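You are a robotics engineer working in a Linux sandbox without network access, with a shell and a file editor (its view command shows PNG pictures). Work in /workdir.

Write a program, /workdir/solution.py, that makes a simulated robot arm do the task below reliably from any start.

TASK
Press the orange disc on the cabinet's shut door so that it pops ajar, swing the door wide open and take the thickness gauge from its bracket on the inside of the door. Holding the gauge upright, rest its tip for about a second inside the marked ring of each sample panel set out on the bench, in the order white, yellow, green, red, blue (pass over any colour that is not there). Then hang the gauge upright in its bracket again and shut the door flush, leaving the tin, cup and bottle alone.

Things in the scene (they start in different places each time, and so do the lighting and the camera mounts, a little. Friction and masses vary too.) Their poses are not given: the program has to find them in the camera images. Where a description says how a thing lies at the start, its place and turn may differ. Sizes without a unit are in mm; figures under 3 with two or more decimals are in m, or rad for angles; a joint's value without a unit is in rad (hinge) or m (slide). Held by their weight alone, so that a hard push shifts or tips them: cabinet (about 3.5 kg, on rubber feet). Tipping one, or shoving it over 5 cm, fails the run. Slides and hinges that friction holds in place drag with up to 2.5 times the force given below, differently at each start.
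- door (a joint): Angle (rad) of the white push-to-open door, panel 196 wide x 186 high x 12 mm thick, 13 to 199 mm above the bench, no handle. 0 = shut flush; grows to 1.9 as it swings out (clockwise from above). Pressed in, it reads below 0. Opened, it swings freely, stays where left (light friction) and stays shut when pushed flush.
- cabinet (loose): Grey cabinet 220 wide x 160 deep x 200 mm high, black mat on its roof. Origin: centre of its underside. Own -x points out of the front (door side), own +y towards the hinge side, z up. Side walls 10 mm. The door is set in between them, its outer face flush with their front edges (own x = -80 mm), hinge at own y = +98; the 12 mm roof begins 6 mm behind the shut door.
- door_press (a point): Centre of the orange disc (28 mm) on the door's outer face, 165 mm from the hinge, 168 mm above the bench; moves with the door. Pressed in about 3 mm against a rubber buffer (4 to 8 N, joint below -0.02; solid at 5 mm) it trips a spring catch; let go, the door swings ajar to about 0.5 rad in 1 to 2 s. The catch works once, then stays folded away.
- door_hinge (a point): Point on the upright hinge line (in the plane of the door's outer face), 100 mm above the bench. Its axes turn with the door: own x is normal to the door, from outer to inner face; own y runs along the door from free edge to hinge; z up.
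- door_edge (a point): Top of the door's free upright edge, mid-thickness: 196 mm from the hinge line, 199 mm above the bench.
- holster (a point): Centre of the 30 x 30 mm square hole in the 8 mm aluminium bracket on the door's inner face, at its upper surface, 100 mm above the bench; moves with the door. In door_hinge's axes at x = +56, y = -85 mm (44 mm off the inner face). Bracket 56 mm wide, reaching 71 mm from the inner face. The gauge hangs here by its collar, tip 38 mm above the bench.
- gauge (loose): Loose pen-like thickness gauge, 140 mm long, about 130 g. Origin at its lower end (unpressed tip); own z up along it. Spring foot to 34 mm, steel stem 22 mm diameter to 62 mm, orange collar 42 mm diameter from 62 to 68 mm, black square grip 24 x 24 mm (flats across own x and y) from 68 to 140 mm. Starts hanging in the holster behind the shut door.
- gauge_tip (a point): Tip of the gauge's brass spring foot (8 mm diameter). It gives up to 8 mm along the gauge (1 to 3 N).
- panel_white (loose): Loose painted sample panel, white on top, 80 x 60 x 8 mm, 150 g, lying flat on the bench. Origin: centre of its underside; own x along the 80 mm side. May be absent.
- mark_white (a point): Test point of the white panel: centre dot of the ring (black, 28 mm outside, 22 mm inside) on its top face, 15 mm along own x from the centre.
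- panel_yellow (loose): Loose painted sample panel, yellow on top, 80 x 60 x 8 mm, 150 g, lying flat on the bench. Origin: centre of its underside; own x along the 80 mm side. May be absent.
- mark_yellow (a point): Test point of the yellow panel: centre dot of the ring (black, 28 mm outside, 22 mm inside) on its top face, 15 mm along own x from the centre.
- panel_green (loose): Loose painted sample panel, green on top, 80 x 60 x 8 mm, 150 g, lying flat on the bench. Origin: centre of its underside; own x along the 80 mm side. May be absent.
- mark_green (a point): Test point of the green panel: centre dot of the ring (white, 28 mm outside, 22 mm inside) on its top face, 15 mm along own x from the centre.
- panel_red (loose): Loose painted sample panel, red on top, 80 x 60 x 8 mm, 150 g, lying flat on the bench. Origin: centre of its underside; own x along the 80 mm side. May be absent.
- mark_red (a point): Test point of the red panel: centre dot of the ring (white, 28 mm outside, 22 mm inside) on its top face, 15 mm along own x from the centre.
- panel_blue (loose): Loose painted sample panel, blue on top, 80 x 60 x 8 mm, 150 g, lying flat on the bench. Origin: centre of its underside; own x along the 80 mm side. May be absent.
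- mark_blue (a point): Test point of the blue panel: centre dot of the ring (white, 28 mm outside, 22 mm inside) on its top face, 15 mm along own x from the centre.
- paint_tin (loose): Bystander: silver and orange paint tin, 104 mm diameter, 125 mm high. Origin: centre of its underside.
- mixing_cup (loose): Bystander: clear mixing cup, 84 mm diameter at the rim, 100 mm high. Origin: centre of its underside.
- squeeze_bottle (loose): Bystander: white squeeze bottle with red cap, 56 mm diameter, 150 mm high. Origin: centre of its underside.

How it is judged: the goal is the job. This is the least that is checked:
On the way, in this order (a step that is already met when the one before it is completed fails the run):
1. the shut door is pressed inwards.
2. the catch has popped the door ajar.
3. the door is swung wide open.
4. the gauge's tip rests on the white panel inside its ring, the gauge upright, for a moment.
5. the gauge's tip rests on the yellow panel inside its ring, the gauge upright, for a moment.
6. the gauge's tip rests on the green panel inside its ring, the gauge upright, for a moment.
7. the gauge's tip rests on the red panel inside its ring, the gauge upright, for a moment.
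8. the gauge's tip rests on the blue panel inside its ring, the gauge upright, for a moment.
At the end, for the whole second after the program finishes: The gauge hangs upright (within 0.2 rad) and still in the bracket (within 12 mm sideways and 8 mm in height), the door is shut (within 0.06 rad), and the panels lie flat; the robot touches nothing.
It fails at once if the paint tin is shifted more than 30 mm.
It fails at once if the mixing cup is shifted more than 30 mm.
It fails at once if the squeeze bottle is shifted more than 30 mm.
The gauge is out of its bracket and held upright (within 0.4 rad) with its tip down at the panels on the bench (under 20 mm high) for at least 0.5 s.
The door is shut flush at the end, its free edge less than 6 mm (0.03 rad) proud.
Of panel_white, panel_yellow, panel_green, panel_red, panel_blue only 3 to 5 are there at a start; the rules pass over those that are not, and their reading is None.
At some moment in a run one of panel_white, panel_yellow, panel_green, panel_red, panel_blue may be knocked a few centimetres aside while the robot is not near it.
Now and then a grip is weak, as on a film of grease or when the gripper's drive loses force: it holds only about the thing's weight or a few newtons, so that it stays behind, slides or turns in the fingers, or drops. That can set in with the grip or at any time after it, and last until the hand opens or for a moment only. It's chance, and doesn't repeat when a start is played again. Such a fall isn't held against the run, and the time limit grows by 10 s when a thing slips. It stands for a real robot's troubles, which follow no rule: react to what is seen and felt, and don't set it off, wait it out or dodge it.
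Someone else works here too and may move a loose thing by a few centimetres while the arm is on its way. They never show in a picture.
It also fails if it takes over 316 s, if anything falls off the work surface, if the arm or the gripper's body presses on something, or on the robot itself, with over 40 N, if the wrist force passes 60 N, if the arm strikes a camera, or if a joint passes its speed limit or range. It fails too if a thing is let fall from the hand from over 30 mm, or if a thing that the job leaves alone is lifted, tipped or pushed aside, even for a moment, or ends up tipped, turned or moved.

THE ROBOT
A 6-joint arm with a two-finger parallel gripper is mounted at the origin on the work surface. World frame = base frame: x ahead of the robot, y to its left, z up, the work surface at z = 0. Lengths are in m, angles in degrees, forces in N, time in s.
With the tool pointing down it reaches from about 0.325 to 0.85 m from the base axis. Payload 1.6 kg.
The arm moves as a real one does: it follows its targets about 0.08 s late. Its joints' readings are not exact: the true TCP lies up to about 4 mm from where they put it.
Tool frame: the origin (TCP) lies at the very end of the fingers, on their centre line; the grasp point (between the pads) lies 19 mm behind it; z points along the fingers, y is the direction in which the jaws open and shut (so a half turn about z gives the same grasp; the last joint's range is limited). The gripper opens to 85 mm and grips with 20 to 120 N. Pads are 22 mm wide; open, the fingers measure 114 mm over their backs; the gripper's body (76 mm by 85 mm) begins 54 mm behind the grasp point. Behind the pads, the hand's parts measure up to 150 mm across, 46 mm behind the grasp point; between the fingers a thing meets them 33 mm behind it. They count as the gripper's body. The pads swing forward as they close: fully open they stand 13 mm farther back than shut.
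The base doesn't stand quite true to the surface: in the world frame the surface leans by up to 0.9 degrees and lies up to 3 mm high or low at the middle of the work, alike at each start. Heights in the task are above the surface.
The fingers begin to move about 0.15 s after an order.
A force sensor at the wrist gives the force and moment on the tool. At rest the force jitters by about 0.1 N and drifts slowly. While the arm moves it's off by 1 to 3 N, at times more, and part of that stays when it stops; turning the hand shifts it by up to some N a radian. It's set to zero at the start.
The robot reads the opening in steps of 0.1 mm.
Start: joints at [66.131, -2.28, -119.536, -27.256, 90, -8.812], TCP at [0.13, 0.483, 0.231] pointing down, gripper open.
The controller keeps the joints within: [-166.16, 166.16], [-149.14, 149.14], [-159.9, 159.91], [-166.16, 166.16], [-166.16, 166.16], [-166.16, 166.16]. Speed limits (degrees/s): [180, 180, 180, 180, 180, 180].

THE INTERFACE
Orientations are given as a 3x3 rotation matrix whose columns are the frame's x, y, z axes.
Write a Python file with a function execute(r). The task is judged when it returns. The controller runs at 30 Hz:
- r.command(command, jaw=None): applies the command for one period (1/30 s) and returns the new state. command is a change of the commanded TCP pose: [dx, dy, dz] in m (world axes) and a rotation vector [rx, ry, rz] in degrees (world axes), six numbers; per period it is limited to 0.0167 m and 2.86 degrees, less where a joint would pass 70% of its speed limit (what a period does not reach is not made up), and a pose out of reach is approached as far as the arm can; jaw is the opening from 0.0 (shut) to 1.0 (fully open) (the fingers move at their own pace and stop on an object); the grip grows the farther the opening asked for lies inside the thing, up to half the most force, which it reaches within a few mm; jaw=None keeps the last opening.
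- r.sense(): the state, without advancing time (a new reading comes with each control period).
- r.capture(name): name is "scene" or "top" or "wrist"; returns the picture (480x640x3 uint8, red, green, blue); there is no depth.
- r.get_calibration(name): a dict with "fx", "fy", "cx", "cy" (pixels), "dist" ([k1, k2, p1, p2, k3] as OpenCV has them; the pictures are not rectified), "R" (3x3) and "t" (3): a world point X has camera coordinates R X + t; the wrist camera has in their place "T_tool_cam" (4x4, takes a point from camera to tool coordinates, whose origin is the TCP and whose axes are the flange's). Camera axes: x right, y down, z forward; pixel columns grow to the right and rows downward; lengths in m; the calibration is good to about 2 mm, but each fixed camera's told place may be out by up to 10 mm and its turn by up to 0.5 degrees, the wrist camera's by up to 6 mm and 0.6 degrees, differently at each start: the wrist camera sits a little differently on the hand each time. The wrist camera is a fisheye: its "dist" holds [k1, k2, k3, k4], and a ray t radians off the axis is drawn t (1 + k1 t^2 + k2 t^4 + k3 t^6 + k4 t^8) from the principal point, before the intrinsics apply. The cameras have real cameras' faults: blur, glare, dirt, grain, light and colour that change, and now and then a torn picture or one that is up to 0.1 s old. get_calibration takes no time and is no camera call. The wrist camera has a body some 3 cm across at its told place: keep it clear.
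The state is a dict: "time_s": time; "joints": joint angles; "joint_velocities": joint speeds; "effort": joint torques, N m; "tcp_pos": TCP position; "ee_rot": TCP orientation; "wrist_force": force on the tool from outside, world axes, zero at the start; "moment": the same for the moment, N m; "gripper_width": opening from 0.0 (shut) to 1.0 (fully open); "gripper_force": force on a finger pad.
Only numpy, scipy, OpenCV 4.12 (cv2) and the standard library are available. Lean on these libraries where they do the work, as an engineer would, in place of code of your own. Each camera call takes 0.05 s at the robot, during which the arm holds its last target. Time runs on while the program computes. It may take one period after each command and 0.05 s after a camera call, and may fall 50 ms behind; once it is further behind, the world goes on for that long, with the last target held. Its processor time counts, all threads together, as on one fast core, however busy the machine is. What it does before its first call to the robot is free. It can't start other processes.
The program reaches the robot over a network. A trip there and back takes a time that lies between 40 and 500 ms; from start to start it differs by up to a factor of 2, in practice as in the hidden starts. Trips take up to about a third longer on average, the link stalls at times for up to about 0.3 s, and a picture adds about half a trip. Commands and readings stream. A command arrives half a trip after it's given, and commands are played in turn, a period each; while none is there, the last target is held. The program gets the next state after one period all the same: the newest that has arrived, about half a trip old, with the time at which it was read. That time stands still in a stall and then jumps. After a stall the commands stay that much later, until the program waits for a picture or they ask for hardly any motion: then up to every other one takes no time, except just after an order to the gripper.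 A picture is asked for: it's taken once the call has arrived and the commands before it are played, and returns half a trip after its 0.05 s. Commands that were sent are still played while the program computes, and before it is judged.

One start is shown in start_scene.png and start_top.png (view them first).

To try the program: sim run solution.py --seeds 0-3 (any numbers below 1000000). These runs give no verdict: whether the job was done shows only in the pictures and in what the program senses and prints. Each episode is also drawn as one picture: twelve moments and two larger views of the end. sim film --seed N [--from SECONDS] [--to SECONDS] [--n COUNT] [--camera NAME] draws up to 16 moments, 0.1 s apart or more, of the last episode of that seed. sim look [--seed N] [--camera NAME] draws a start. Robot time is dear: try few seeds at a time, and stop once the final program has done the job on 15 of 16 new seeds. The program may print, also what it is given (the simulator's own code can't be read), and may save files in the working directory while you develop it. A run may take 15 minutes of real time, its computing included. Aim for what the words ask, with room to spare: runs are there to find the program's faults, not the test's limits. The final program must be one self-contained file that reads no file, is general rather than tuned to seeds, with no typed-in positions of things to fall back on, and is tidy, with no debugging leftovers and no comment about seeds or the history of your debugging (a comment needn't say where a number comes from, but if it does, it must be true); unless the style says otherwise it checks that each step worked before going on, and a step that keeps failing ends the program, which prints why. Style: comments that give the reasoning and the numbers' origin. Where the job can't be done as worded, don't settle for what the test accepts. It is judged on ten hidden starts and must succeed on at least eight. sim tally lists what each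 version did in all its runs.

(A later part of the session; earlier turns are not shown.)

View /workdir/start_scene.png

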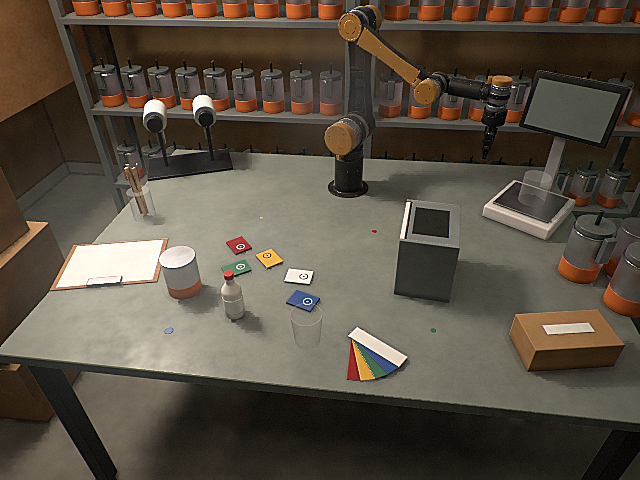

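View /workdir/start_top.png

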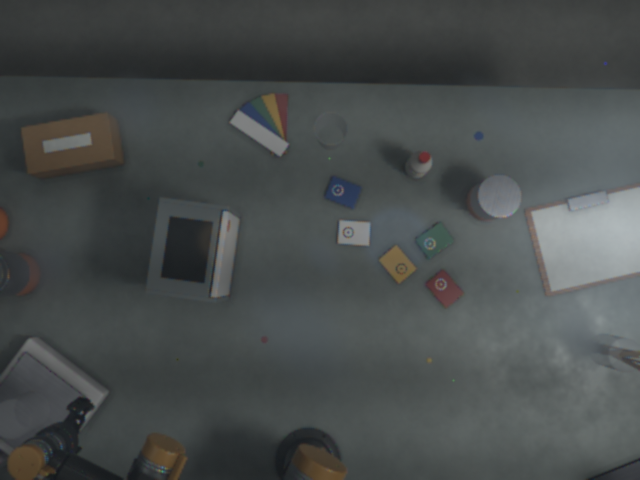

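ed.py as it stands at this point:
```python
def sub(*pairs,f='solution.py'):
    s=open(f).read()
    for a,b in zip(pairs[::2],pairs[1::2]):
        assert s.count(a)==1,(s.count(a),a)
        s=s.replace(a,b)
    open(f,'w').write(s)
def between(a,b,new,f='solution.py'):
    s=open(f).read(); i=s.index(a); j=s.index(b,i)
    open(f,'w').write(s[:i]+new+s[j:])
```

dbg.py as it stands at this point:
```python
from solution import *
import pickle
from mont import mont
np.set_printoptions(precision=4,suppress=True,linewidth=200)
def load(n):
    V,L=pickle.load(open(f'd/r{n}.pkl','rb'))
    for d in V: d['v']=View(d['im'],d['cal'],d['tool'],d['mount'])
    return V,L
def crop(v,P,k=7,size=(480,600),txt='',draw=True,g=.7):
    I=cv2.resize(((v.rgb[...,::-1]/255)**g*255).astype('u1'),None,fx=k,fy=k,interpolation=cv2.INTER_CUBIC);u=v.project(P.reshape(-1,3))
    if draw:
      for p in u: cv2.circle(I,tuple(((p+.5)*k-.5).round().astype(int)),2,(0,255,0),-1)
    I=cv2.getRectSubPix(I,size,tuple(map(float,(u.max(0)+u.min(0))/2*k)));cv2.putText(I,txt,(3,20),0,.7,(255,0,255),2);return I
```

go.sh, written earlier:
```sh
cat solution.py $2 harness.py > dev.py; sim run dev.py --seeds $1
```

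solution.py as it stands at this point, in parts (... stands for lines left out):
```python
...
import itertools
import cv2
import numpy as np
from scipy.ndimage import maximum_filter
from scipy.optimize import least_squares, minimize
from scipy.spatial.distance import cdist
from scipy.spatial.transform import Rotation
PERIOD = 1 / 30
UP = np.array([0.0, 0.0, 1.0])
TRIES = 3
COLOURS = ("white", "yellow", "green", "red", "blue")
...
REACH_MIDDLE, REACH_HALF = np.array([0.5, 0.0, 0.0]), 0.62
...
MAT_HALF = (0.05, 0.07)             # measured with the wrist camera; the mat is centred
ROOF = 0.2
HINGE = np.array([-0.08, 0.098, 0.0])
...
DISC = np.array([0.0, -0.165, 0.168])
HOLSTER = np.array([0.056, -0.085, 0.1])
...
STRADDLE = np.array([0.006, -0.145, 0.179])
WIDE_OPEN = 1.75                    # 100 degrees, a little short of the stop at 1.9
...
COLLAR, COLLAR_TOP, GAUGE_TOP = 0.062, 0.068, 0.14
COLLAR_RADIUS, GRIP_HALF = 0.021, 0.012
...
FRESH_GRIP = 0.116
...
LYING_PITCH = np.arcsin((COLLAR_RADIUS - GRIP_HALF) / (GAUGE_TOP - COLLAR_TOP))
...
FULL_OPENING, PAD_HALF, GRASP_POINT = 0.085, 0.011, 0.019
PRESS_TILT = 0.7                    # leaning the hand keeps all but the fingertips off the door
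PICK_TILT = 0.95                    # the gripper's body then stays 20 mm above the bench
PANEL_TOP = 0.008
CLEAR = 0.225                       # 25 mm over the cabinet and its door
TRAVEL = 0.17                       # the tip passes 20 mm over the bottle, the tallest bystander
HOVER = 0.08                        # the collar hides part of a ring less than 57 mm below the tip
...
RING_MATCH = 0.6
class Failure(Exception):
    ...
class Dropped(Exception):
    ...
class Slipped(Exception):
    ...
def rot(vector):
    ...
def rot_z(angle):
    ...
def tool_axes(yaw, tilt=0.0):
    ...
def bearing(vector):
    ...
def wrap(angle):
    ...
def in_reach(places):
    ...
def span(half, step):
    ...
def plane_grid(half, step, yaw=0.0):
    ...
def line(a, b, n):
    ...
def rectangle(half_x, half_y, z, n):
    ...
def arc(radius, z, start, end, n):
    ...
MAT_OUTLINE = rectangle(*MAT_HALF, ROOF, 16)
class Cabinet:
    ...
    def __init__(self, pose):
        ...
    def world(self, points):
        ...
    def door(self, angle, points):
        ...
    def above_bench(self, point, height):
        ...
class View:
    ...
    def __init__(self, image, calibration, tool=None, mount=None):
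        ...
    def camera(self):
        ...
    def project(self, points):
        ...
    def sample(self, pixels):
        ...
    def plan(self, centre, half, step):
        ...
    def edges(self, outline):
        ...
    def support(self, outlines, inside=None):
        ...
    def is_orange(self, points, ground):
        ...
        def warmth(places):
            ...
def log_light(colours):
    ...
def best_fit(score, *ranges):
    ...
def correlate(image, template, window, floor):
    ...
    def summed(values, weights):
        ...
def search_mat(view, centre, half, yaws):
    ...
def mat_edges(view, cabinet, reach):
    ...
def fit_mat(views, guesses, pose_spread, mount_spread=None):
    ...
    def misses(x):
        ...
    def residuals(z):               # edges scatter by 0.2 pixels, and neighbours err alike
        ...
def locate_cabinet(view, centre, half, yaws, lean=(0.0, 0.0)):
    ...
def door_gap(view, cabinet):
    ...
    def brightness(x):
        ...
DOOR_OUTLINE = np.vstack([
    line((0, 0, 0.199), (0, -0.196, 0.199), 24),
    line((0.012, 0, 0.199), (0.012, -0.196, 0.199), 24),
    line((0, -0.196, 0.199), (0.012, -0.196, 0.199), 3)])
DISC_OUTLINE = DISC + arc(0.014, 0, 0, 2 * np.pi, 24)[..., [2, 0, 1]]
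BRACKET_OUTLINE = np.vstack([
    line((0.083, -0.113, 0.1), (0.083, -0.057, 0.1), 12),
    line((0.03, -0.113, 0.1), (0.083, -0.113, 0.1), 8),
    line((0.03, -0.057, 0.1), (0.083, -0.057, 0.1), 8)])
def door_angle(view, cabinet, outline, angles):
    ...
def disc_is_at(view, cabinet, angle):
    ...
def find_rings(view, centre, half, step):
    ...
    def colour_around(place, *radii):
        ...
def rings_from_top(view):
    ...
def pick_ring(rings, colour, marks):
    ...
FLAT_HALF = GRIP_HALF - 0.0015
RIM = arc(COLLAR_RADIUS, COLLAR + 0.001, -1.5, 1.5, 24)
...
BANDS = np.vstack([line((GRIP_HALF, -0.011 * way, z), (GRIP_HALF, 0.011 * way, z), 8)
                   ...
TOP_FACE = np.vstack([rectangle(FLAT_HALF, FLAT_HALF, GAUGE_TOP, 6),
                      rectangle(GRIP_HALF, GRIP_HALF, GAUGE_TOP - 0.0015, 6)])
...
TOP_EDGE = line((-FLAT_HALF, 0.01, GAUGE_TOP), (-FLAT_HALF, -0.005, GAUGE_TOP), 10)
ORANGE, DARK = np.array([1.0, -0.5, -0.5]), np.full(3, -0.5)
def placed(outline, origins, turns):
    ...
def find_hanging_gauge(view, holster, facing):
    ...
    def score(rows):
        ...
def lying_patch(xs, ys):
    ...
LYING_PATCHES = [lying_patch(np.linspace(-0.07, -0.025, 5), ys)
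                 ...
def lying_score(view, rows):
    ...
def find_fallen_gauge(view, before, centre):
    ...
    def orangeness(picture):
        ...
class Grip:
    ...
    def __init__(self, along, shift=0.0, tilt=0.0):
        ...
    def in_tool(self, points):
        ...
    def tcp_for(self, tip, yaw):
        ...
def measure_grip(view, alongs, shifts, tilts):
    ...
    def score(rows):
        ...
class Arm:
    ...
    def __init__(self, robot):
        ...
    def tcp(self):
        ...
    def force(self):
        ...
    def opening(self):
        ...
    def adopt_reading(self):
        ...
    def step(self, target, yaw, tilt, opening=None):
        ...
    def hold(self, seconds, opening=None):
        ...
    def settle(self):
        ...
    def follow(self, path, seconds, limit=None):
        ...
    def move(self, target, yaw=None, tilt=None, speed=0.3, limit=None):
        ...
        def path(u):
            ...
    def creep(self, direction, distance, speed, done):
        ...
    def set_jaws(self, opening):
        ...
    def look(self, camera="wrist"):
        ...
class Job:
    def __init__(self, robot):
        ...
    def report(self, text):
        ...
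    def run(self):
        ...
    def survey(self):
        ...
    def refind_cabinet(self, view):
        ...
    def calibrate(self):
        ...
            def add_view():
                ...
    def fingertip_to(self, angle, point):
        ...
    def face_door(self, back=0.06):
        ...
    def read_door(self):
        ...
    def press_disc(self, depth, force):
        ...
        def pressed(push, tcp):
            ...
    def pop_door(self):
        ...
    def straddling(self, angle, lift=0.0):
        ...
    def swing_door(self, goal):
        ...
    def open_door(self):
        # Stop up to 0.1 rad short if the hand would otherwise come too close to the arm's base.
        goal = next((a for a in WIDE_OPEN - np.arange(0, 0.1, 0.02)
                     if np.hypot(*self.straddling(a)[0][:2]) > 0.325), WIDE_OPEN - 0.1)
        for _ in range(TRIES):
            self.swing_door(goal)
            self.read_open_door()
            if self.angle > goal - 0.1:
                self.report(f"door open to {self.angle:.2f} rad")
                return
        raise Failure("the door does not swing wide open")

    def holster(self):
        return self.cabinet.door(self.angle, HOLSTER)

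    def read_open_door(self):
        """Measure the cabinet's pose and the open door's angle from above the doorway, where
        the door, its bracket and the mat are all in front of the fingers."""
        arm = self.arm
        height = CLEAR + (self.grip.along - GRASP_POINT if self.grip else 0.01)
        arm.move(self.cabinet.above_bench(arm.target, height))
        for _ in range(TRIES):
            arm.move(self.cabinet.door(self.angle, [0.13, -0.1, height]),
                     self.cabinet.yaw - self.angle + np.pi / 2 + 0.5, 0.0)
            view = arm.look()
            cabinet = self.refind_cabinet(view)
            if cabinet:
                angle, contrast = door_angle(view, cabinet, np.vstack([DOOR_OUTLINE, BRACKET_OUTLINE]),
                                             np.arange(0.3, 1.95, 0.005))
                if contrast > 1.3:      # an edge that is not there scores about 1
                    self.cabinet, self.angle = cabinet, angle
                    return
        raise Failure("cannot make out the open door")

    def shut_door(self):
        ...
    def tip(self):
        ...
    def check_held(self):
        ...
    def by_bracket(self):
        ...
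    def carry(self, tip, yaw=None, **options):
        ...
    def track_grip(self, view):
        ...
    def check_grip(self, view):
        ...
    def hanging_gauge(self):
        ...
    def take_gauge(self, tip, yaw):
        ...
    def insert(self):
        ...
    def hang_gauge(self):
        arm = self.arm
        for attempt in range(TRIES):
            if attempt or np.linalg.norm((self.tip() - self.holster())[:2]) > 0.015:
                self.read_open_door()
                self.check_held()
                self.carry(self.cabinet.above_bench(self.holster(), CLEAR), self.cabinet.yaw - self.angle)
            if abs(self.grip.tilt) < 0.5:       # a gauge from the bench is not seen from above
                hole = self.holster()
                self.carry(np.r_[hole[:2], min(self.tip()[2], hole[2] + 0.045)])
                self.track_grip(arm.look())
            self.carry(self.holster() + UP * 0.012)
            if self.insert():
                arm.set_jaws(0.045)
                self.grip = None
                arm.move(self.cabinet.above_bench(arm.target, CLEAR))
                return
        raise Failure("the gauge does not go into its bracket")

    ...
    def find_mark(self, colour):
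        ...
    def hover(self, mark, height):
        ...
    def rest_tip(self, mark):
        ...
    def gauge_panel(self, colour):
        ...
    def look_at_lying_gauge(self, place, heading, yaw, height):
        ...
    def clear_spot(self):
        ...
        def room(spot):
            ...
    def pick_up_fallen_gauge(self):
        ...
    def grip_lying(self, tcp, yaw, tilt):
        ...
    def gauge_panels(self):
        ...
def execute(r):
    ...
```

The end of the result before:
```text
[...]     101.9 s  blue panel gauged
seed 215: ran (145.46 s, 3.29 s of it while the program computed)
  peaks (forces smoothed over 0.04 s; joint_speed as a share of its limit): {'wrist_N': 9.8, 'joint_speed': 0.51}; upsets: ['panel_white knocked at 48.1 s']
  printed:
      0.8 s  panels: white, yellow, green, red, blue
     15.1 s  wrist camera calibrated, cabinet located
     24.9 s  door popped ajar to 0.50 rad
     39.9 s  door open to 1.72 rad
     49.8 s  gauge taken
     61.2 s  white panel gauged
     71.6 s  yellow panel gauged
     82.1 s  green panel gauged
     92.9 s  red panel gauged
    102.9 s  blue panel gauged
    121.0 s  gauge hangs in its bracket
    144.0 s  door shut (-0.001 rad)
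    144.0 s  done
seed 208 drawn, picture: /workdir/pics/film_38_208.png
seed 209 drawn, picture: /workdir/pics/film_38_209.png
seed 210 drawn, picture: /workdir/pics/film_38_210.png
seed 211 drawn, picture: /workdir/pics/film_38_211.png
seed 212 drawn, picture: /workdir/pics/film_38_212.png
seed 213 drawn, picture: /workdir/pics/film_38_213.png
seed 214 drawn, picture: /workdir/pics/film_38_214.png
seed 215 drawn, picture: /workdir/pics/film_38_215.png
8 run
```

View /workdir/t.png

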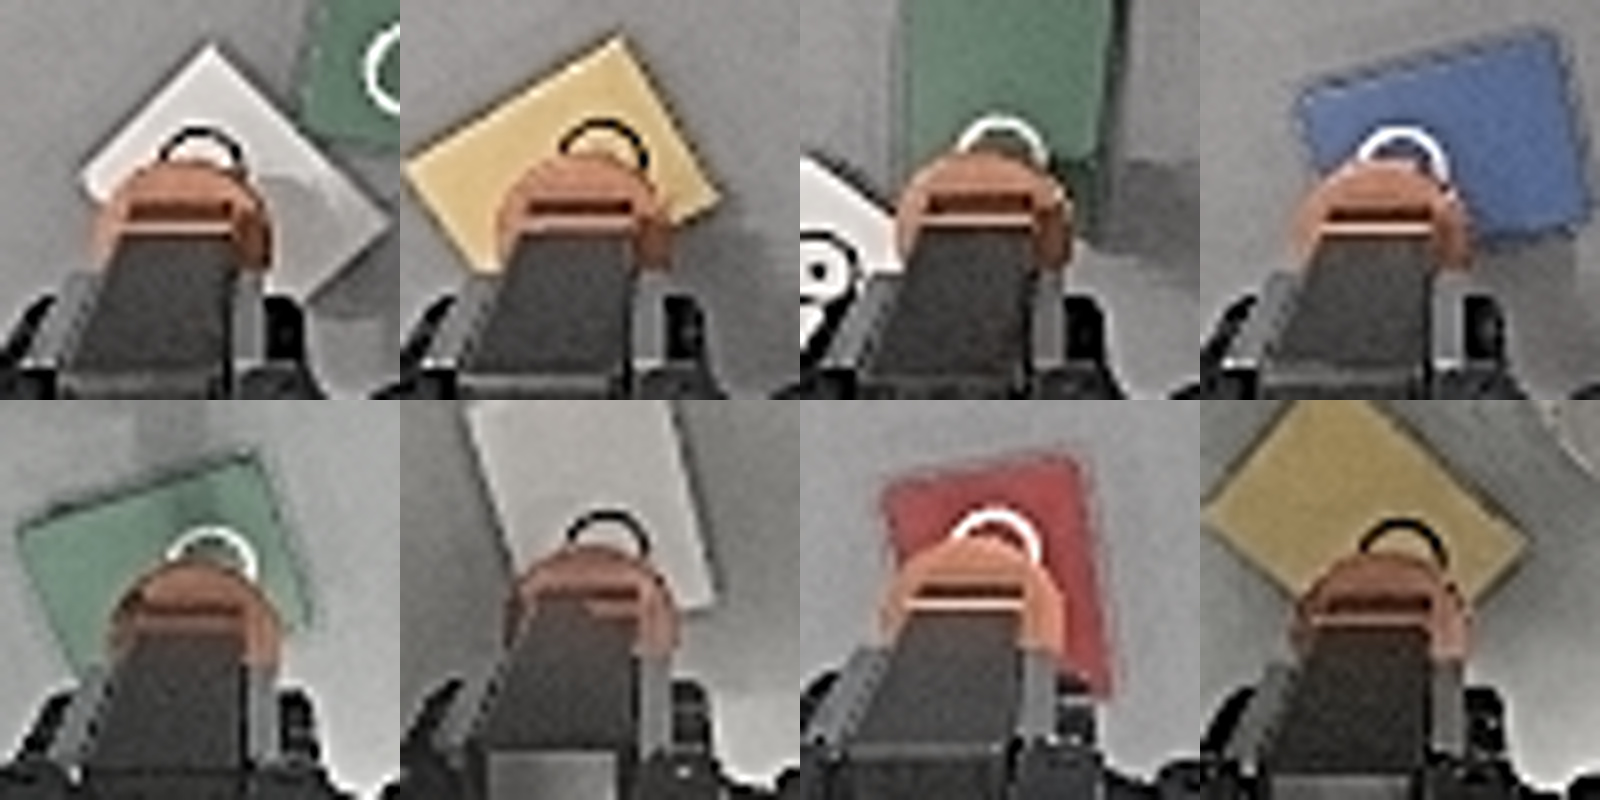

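```bash
cd /workdir; a=$(sim film --seed 214 --from 103.5 --to 108.05 --n 12 | awk '{print $2}'); cp $a f1.png; a=$(sim film --seed 214 --from 105 --to 108.05 --n 8 --camera wrist| awk '{print $2}'); cp $a f2.png; sim tally | tail -3
```

View /workdir/f1.png

View /workdir/f2.png

View /workdir/pics/film_38_214.png

```text
version 9, solution.py: 6 runs, on seeds 0,9,100-103; peak wrist force 13 N, highest fall 0 mm, largest shift of a thing to be left alone 0 mm
version 10, dev.py: 1 runs, on seeds 0; peak wrist force 13 N, highest fall 0 mm, largest shift of a thing to be left alone 0 mm
version 11, solution.py as it stands: 17 runs, on seeds 0,200-215; peak wrist force 61 N, highest fall 0 mm, largest shift of a thing to be left alone 0 mm
```

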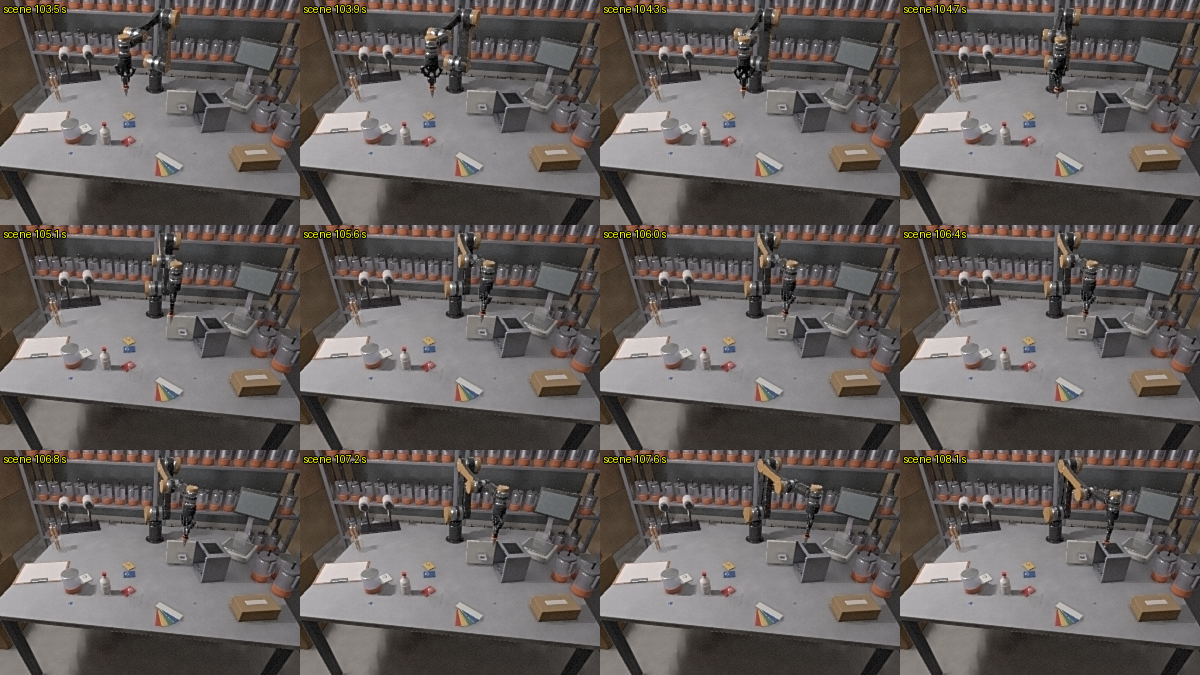

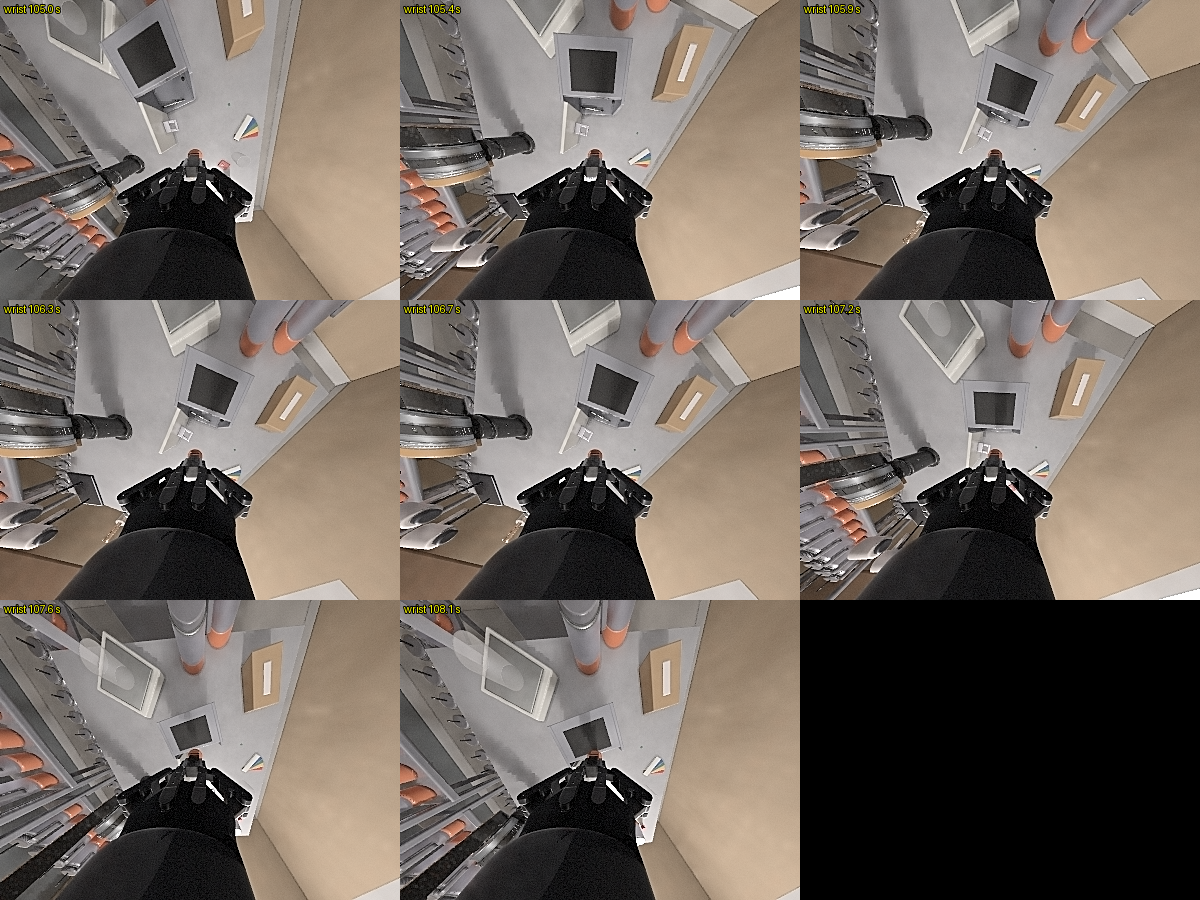

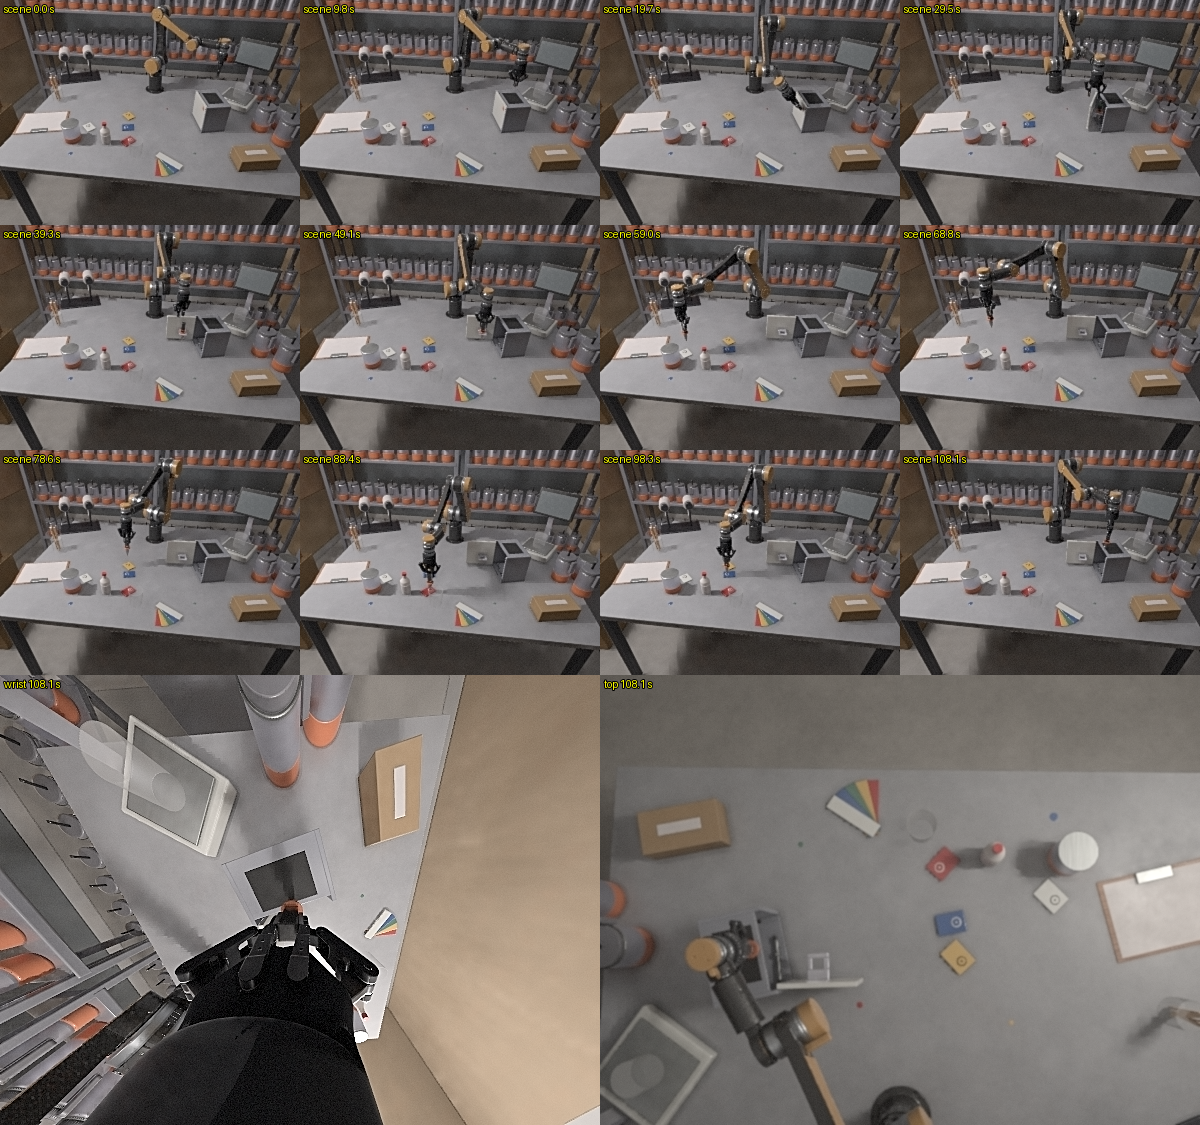

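```bash
cd /workdir; cp solution.py v11.py; python - <<'E'
from ed import *
sub('''        arm.move(self.cabinet.above_bench(arm.target, height))
        for _ in range(TRIES):
''','''        arm.move(self.cabinet.above_bench(arm.target, height))
        # The door stays about where it was left. Searching only there keeps the cabinet's own
        # front edges from passing for it, and a clear change has to be seen twice.
        angles, expected = self.angle + span(0.35, 0.005), self.angle
        for _ in range(TRIES + 1):
''','''                angle, contrast = door_angle(view, cabinet, np.vstack([DOOR_OUTLINE, BRACKET_OUTLINE]),
                                             np.arange(0.3, 1.95, 0.005))
                if contrast > 1.3:      # an edge that is not there scores about 1
                    self.cabinet, self.angle = cabinet, angle
                    return
''','''                angle, contrast = door_angle(view, cabinet, np.vstack([DOOR_OUTLINE, BRACKET_OUTLINE]), angles)
                if contrast > 1.3:      # an edge that is not there scores about 1
                    if abs(angle - expected) < 0.04:
                        self.cabinet, self.angle = cabinet, angle
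                        return
                    expected = angle
''','''                hole = self.holster()
                self.carry(np.r_[hole[:2], min(self.tip()[2], hole[2] + 0.045)])
                self.track_grip(arm.look())
            self.carry(self.holster() + UP * 0.012)
            if self.insert():
''','''                hole = self.holster()
                if not self.carry(np.r_[hole[:2], min(self.tip()[2], hole[2] + 0.045)], speed=0.06, limit=6):
                    continue
                self.track_grip(arm.look())
            if self.carry(self.holster() + UP * 0.012, speed=0.06, limit=6) and self.insert():
''')
E
bash go.sh 214 | tee log.txt; cat > a18.py <<'E'
from dbg import *
import glob,re
new=re.search(r'd/r\d+.pkl',open('log.txt').read())[0]
O=np.vstack([DOOR_OUTLINE,BRACKET_OUTLINE]);A=np.arange(.3,2.1,.005);ims=[]
for f in [new]+sorted(set(glob.glob('d/r*.pkl'))-{new}):
    o=[]
    for d in load(f[3:9])[0]:
        if d['who']=='read_open_door':
            c=Cabinet(d['cab']);s=d['v'].support(np.array([c.door(a,O) for a in A]));m=A>1.4;k=s[m].argmax();far=m&(abs(A-A[m][k])>.04)
            o.append('%.3f:%.1f|side %.1f|low %.2f:%.1f'%(A[m][k],s[m][k],s[far].max(),A[s[~m].argmax()],s[~m].max()))
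            if f==new: ims.append(crop(d['v'],c.door(A[m][k],O[::2,0]),k=3,size=(700,700),g=1))
    print(f,*o[:3],sep='   ')
mont(ims,'t.png',2)
E
python a18.py
```

View /workdir/t.png

```text
seed 214: ran (145.37 s, 2.16 s of it while the program computed)
  peaks (forces smoothed over 0.04 s; joint_speed as a share of its limit): {'wrist_N': 10.1, 'joint_speed': 0.51}; upsets: ['panel_blue knocked at 19.0 s', 'panel_white was moved 24 mm at 56.7 s']
  printed:
      1.0 s  panels: white, yellow, red, blue
     14.6 s  wrist camera calibrated, cabinet located
     25.1 s  door popped ajar to 0.51 rad
     40.3 s  door open to 1.73 rad
     50.4 s  gauge taken
     66.1 s  white panel gauged
     77.8 s  yellow panel gauged
     89.3 s  red panel gauged
    100.4 s  blue panel gauged
    120.5 s  gauge hangs in its bracket
    143.9 s  door shut (0.006 rad)
    143.9 s  done
    saved d/r624300.pkl joints [ -41.  -20. -138.  -59.   88. -111.] [ 66.  41. -67.  -4. 130. 117.]
seed 214 drawn, picture: /workdir/pics/film_39_214.png
1 run
d/r624300.pkl   1.740:3.7|side 2.5|low 0.33:3.2   1.745:3.2|side 1.8|low 0.32:3.6
d/r011664.pkl   1.735:6.2|side 3.5|low 0.35:3.5   1.730:7.1|side 4.0|low 0.30:3.9
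d/r113538.pkl   1.725:3.9|side 2.6|low 0.35:3.3
d/r249617.pkl   1.735:7.2|side 3.7|low 0.37:3.2
d/r426061.pkl   1.740:9.6|side 3.6|low 0.34:3.1   1.755:10.8|side 5.1|low 0.30:3.1
d/r509636.pkl   1.735:9.1|side 4.1|low 0.34:3.3   1.765:10.6|side 6.0|low 1.12:3.6   1.770:10.7|side 5.4|low 1.12:3.4
d/r513522.pkl   1.735:7.5|side 3.1|low 0.77:2.9   1.755:8.5|side 4.9|low 0.30:3.1
d/r527823.pkl   1.740:9.5|side 4.1|low 0.73:2.8   1.755:10.6|side 5.9|low 0.30:3.1
d/r829354.pkl   1.730:7.2|side 3.6|low 0.83:3.0   1.735:8.1|side 4.5|low 0.81:3.4
d/r830631.pkl   1.735:9.8|side 3.7|low 1.20:2.7   1.735:9.8|side 3.7|low 1.21:2.8   1.735:9.8|side 3.7|low 1.20:2.8
d/r877551.pkl   1.740:7.7|side 4.1|low 0.35:3.4   1.750:8.9|side 4.7|low 0.89:3.8
```

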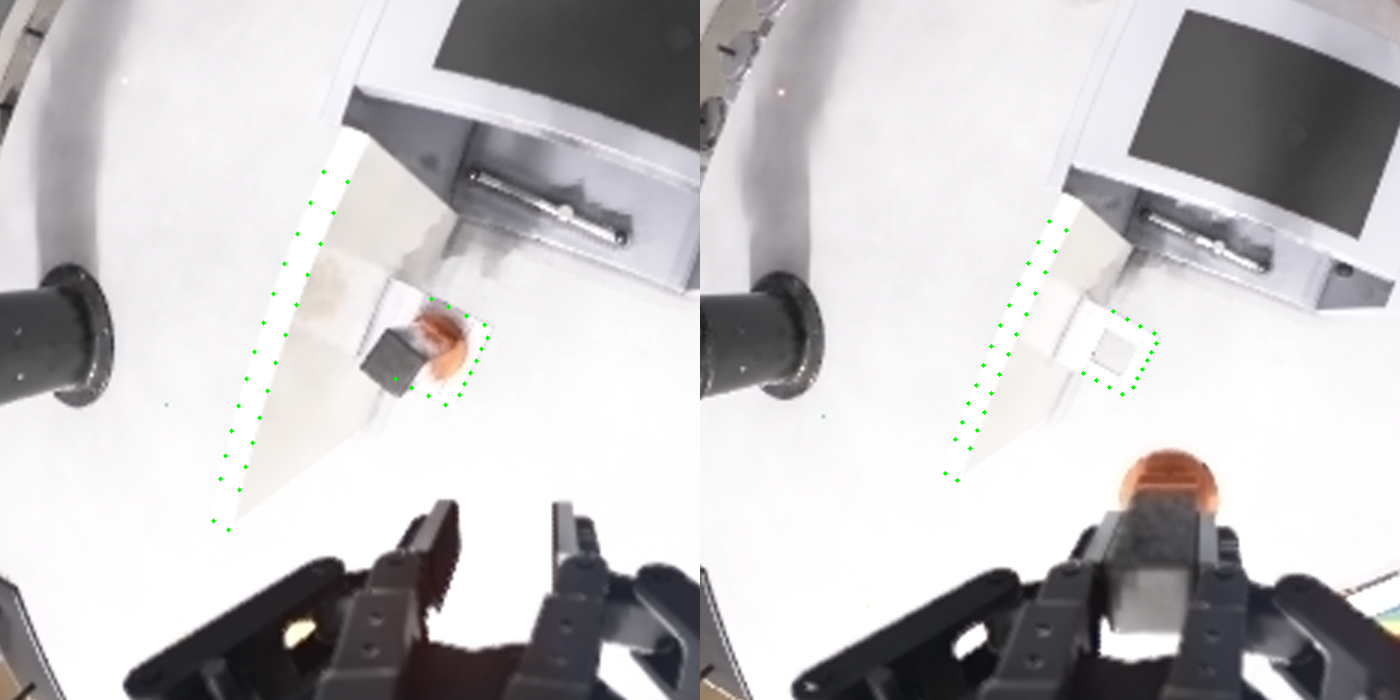

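```bash
cd /workdir; cat > a19.py <<'E'
from dbg import *
import glob
O=np.vstack([DOOR_OUTLINE,DISC_OUTLINE]);A=np.arange(-.03,.9,.005)
def m(s):
    k=s.argmax();return '%.3f %.2f'%(A[k],s[k]/s[abs(A-A[k])>.04].max())
for f in sorted(glob.glob('d/r*.pkl')):
    o=[]
    for d in load(f[3:9])[0]:
        if d['who']=='read_door':
            c=Cabinet(d['cab']);v=d['v'];s=v.support(np.array([c.door(a,O) for a in A]))
            D=np.array([c.door(a,DISC_OUTLINE) for a in A]);e=v.support(D,ORANGE);e2=v.support(D,-ORANGE)
            o.append('%s | +%s | -%s'%(m(s),m(s+.7*e),m(s+.7*e2)))
    print(f,*o,sep='     ')
E
python a19.py
```

```text
d/r011664.pkl     0.505 2.03 | +0.505 1.61 | -0.505 2.03     0.010 2.16 | +0.010 2.12 | -0.010 2.00
d/r113538.pkl     0.505 1.17 | +0.505 1.15 | -0.505 1.51
d/r249617.pkl     0.510 1.93 | +0.510 1.63 | -0.510 2.17
d/r426061.pkl     0.510 2.02 | +0.510 1.76 | -0.510 2.21     0.005 2.25 | +0.005 2.09 | -0.005 2.18
d/r509636.pkl     0.510 1.85 | +0.510 1.65 | -0.510 2.05
d/r513522.pkl     0.510 1.92 | +0.510 1.56 | -0.510 2.19     0.005 2.17 | +0.005 1.92 | -0.005 2.06
d/r527823.pkl     0.505 1.95 | +0.505 1.78 | -0.505 2.06     0.005 2.30 | +0.005 2.16 | -0.005 2.17
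d/r624300.pkl     0.510 1.32 | +0.510 1.29 | -0.510 1.84     0.005 2.41 | +0.005 1.99 | -0.005 2.57
d/r829354.pkl     0.505 2.01 | +0.505 1.68 | -0.505 2.26     -0.010 2.24 | +-0.010 2.08 | --0.010 2.06
d/r830631.pkl     0.505 1.88 | +0.505 1.66 | -0.505 2.02
d/r877551.pkl     0.505 2.05 | +0.505 1.77 | -0.505 2.22     0.005 2.23 | +0.005 2.23 | -0.010 1.97
```

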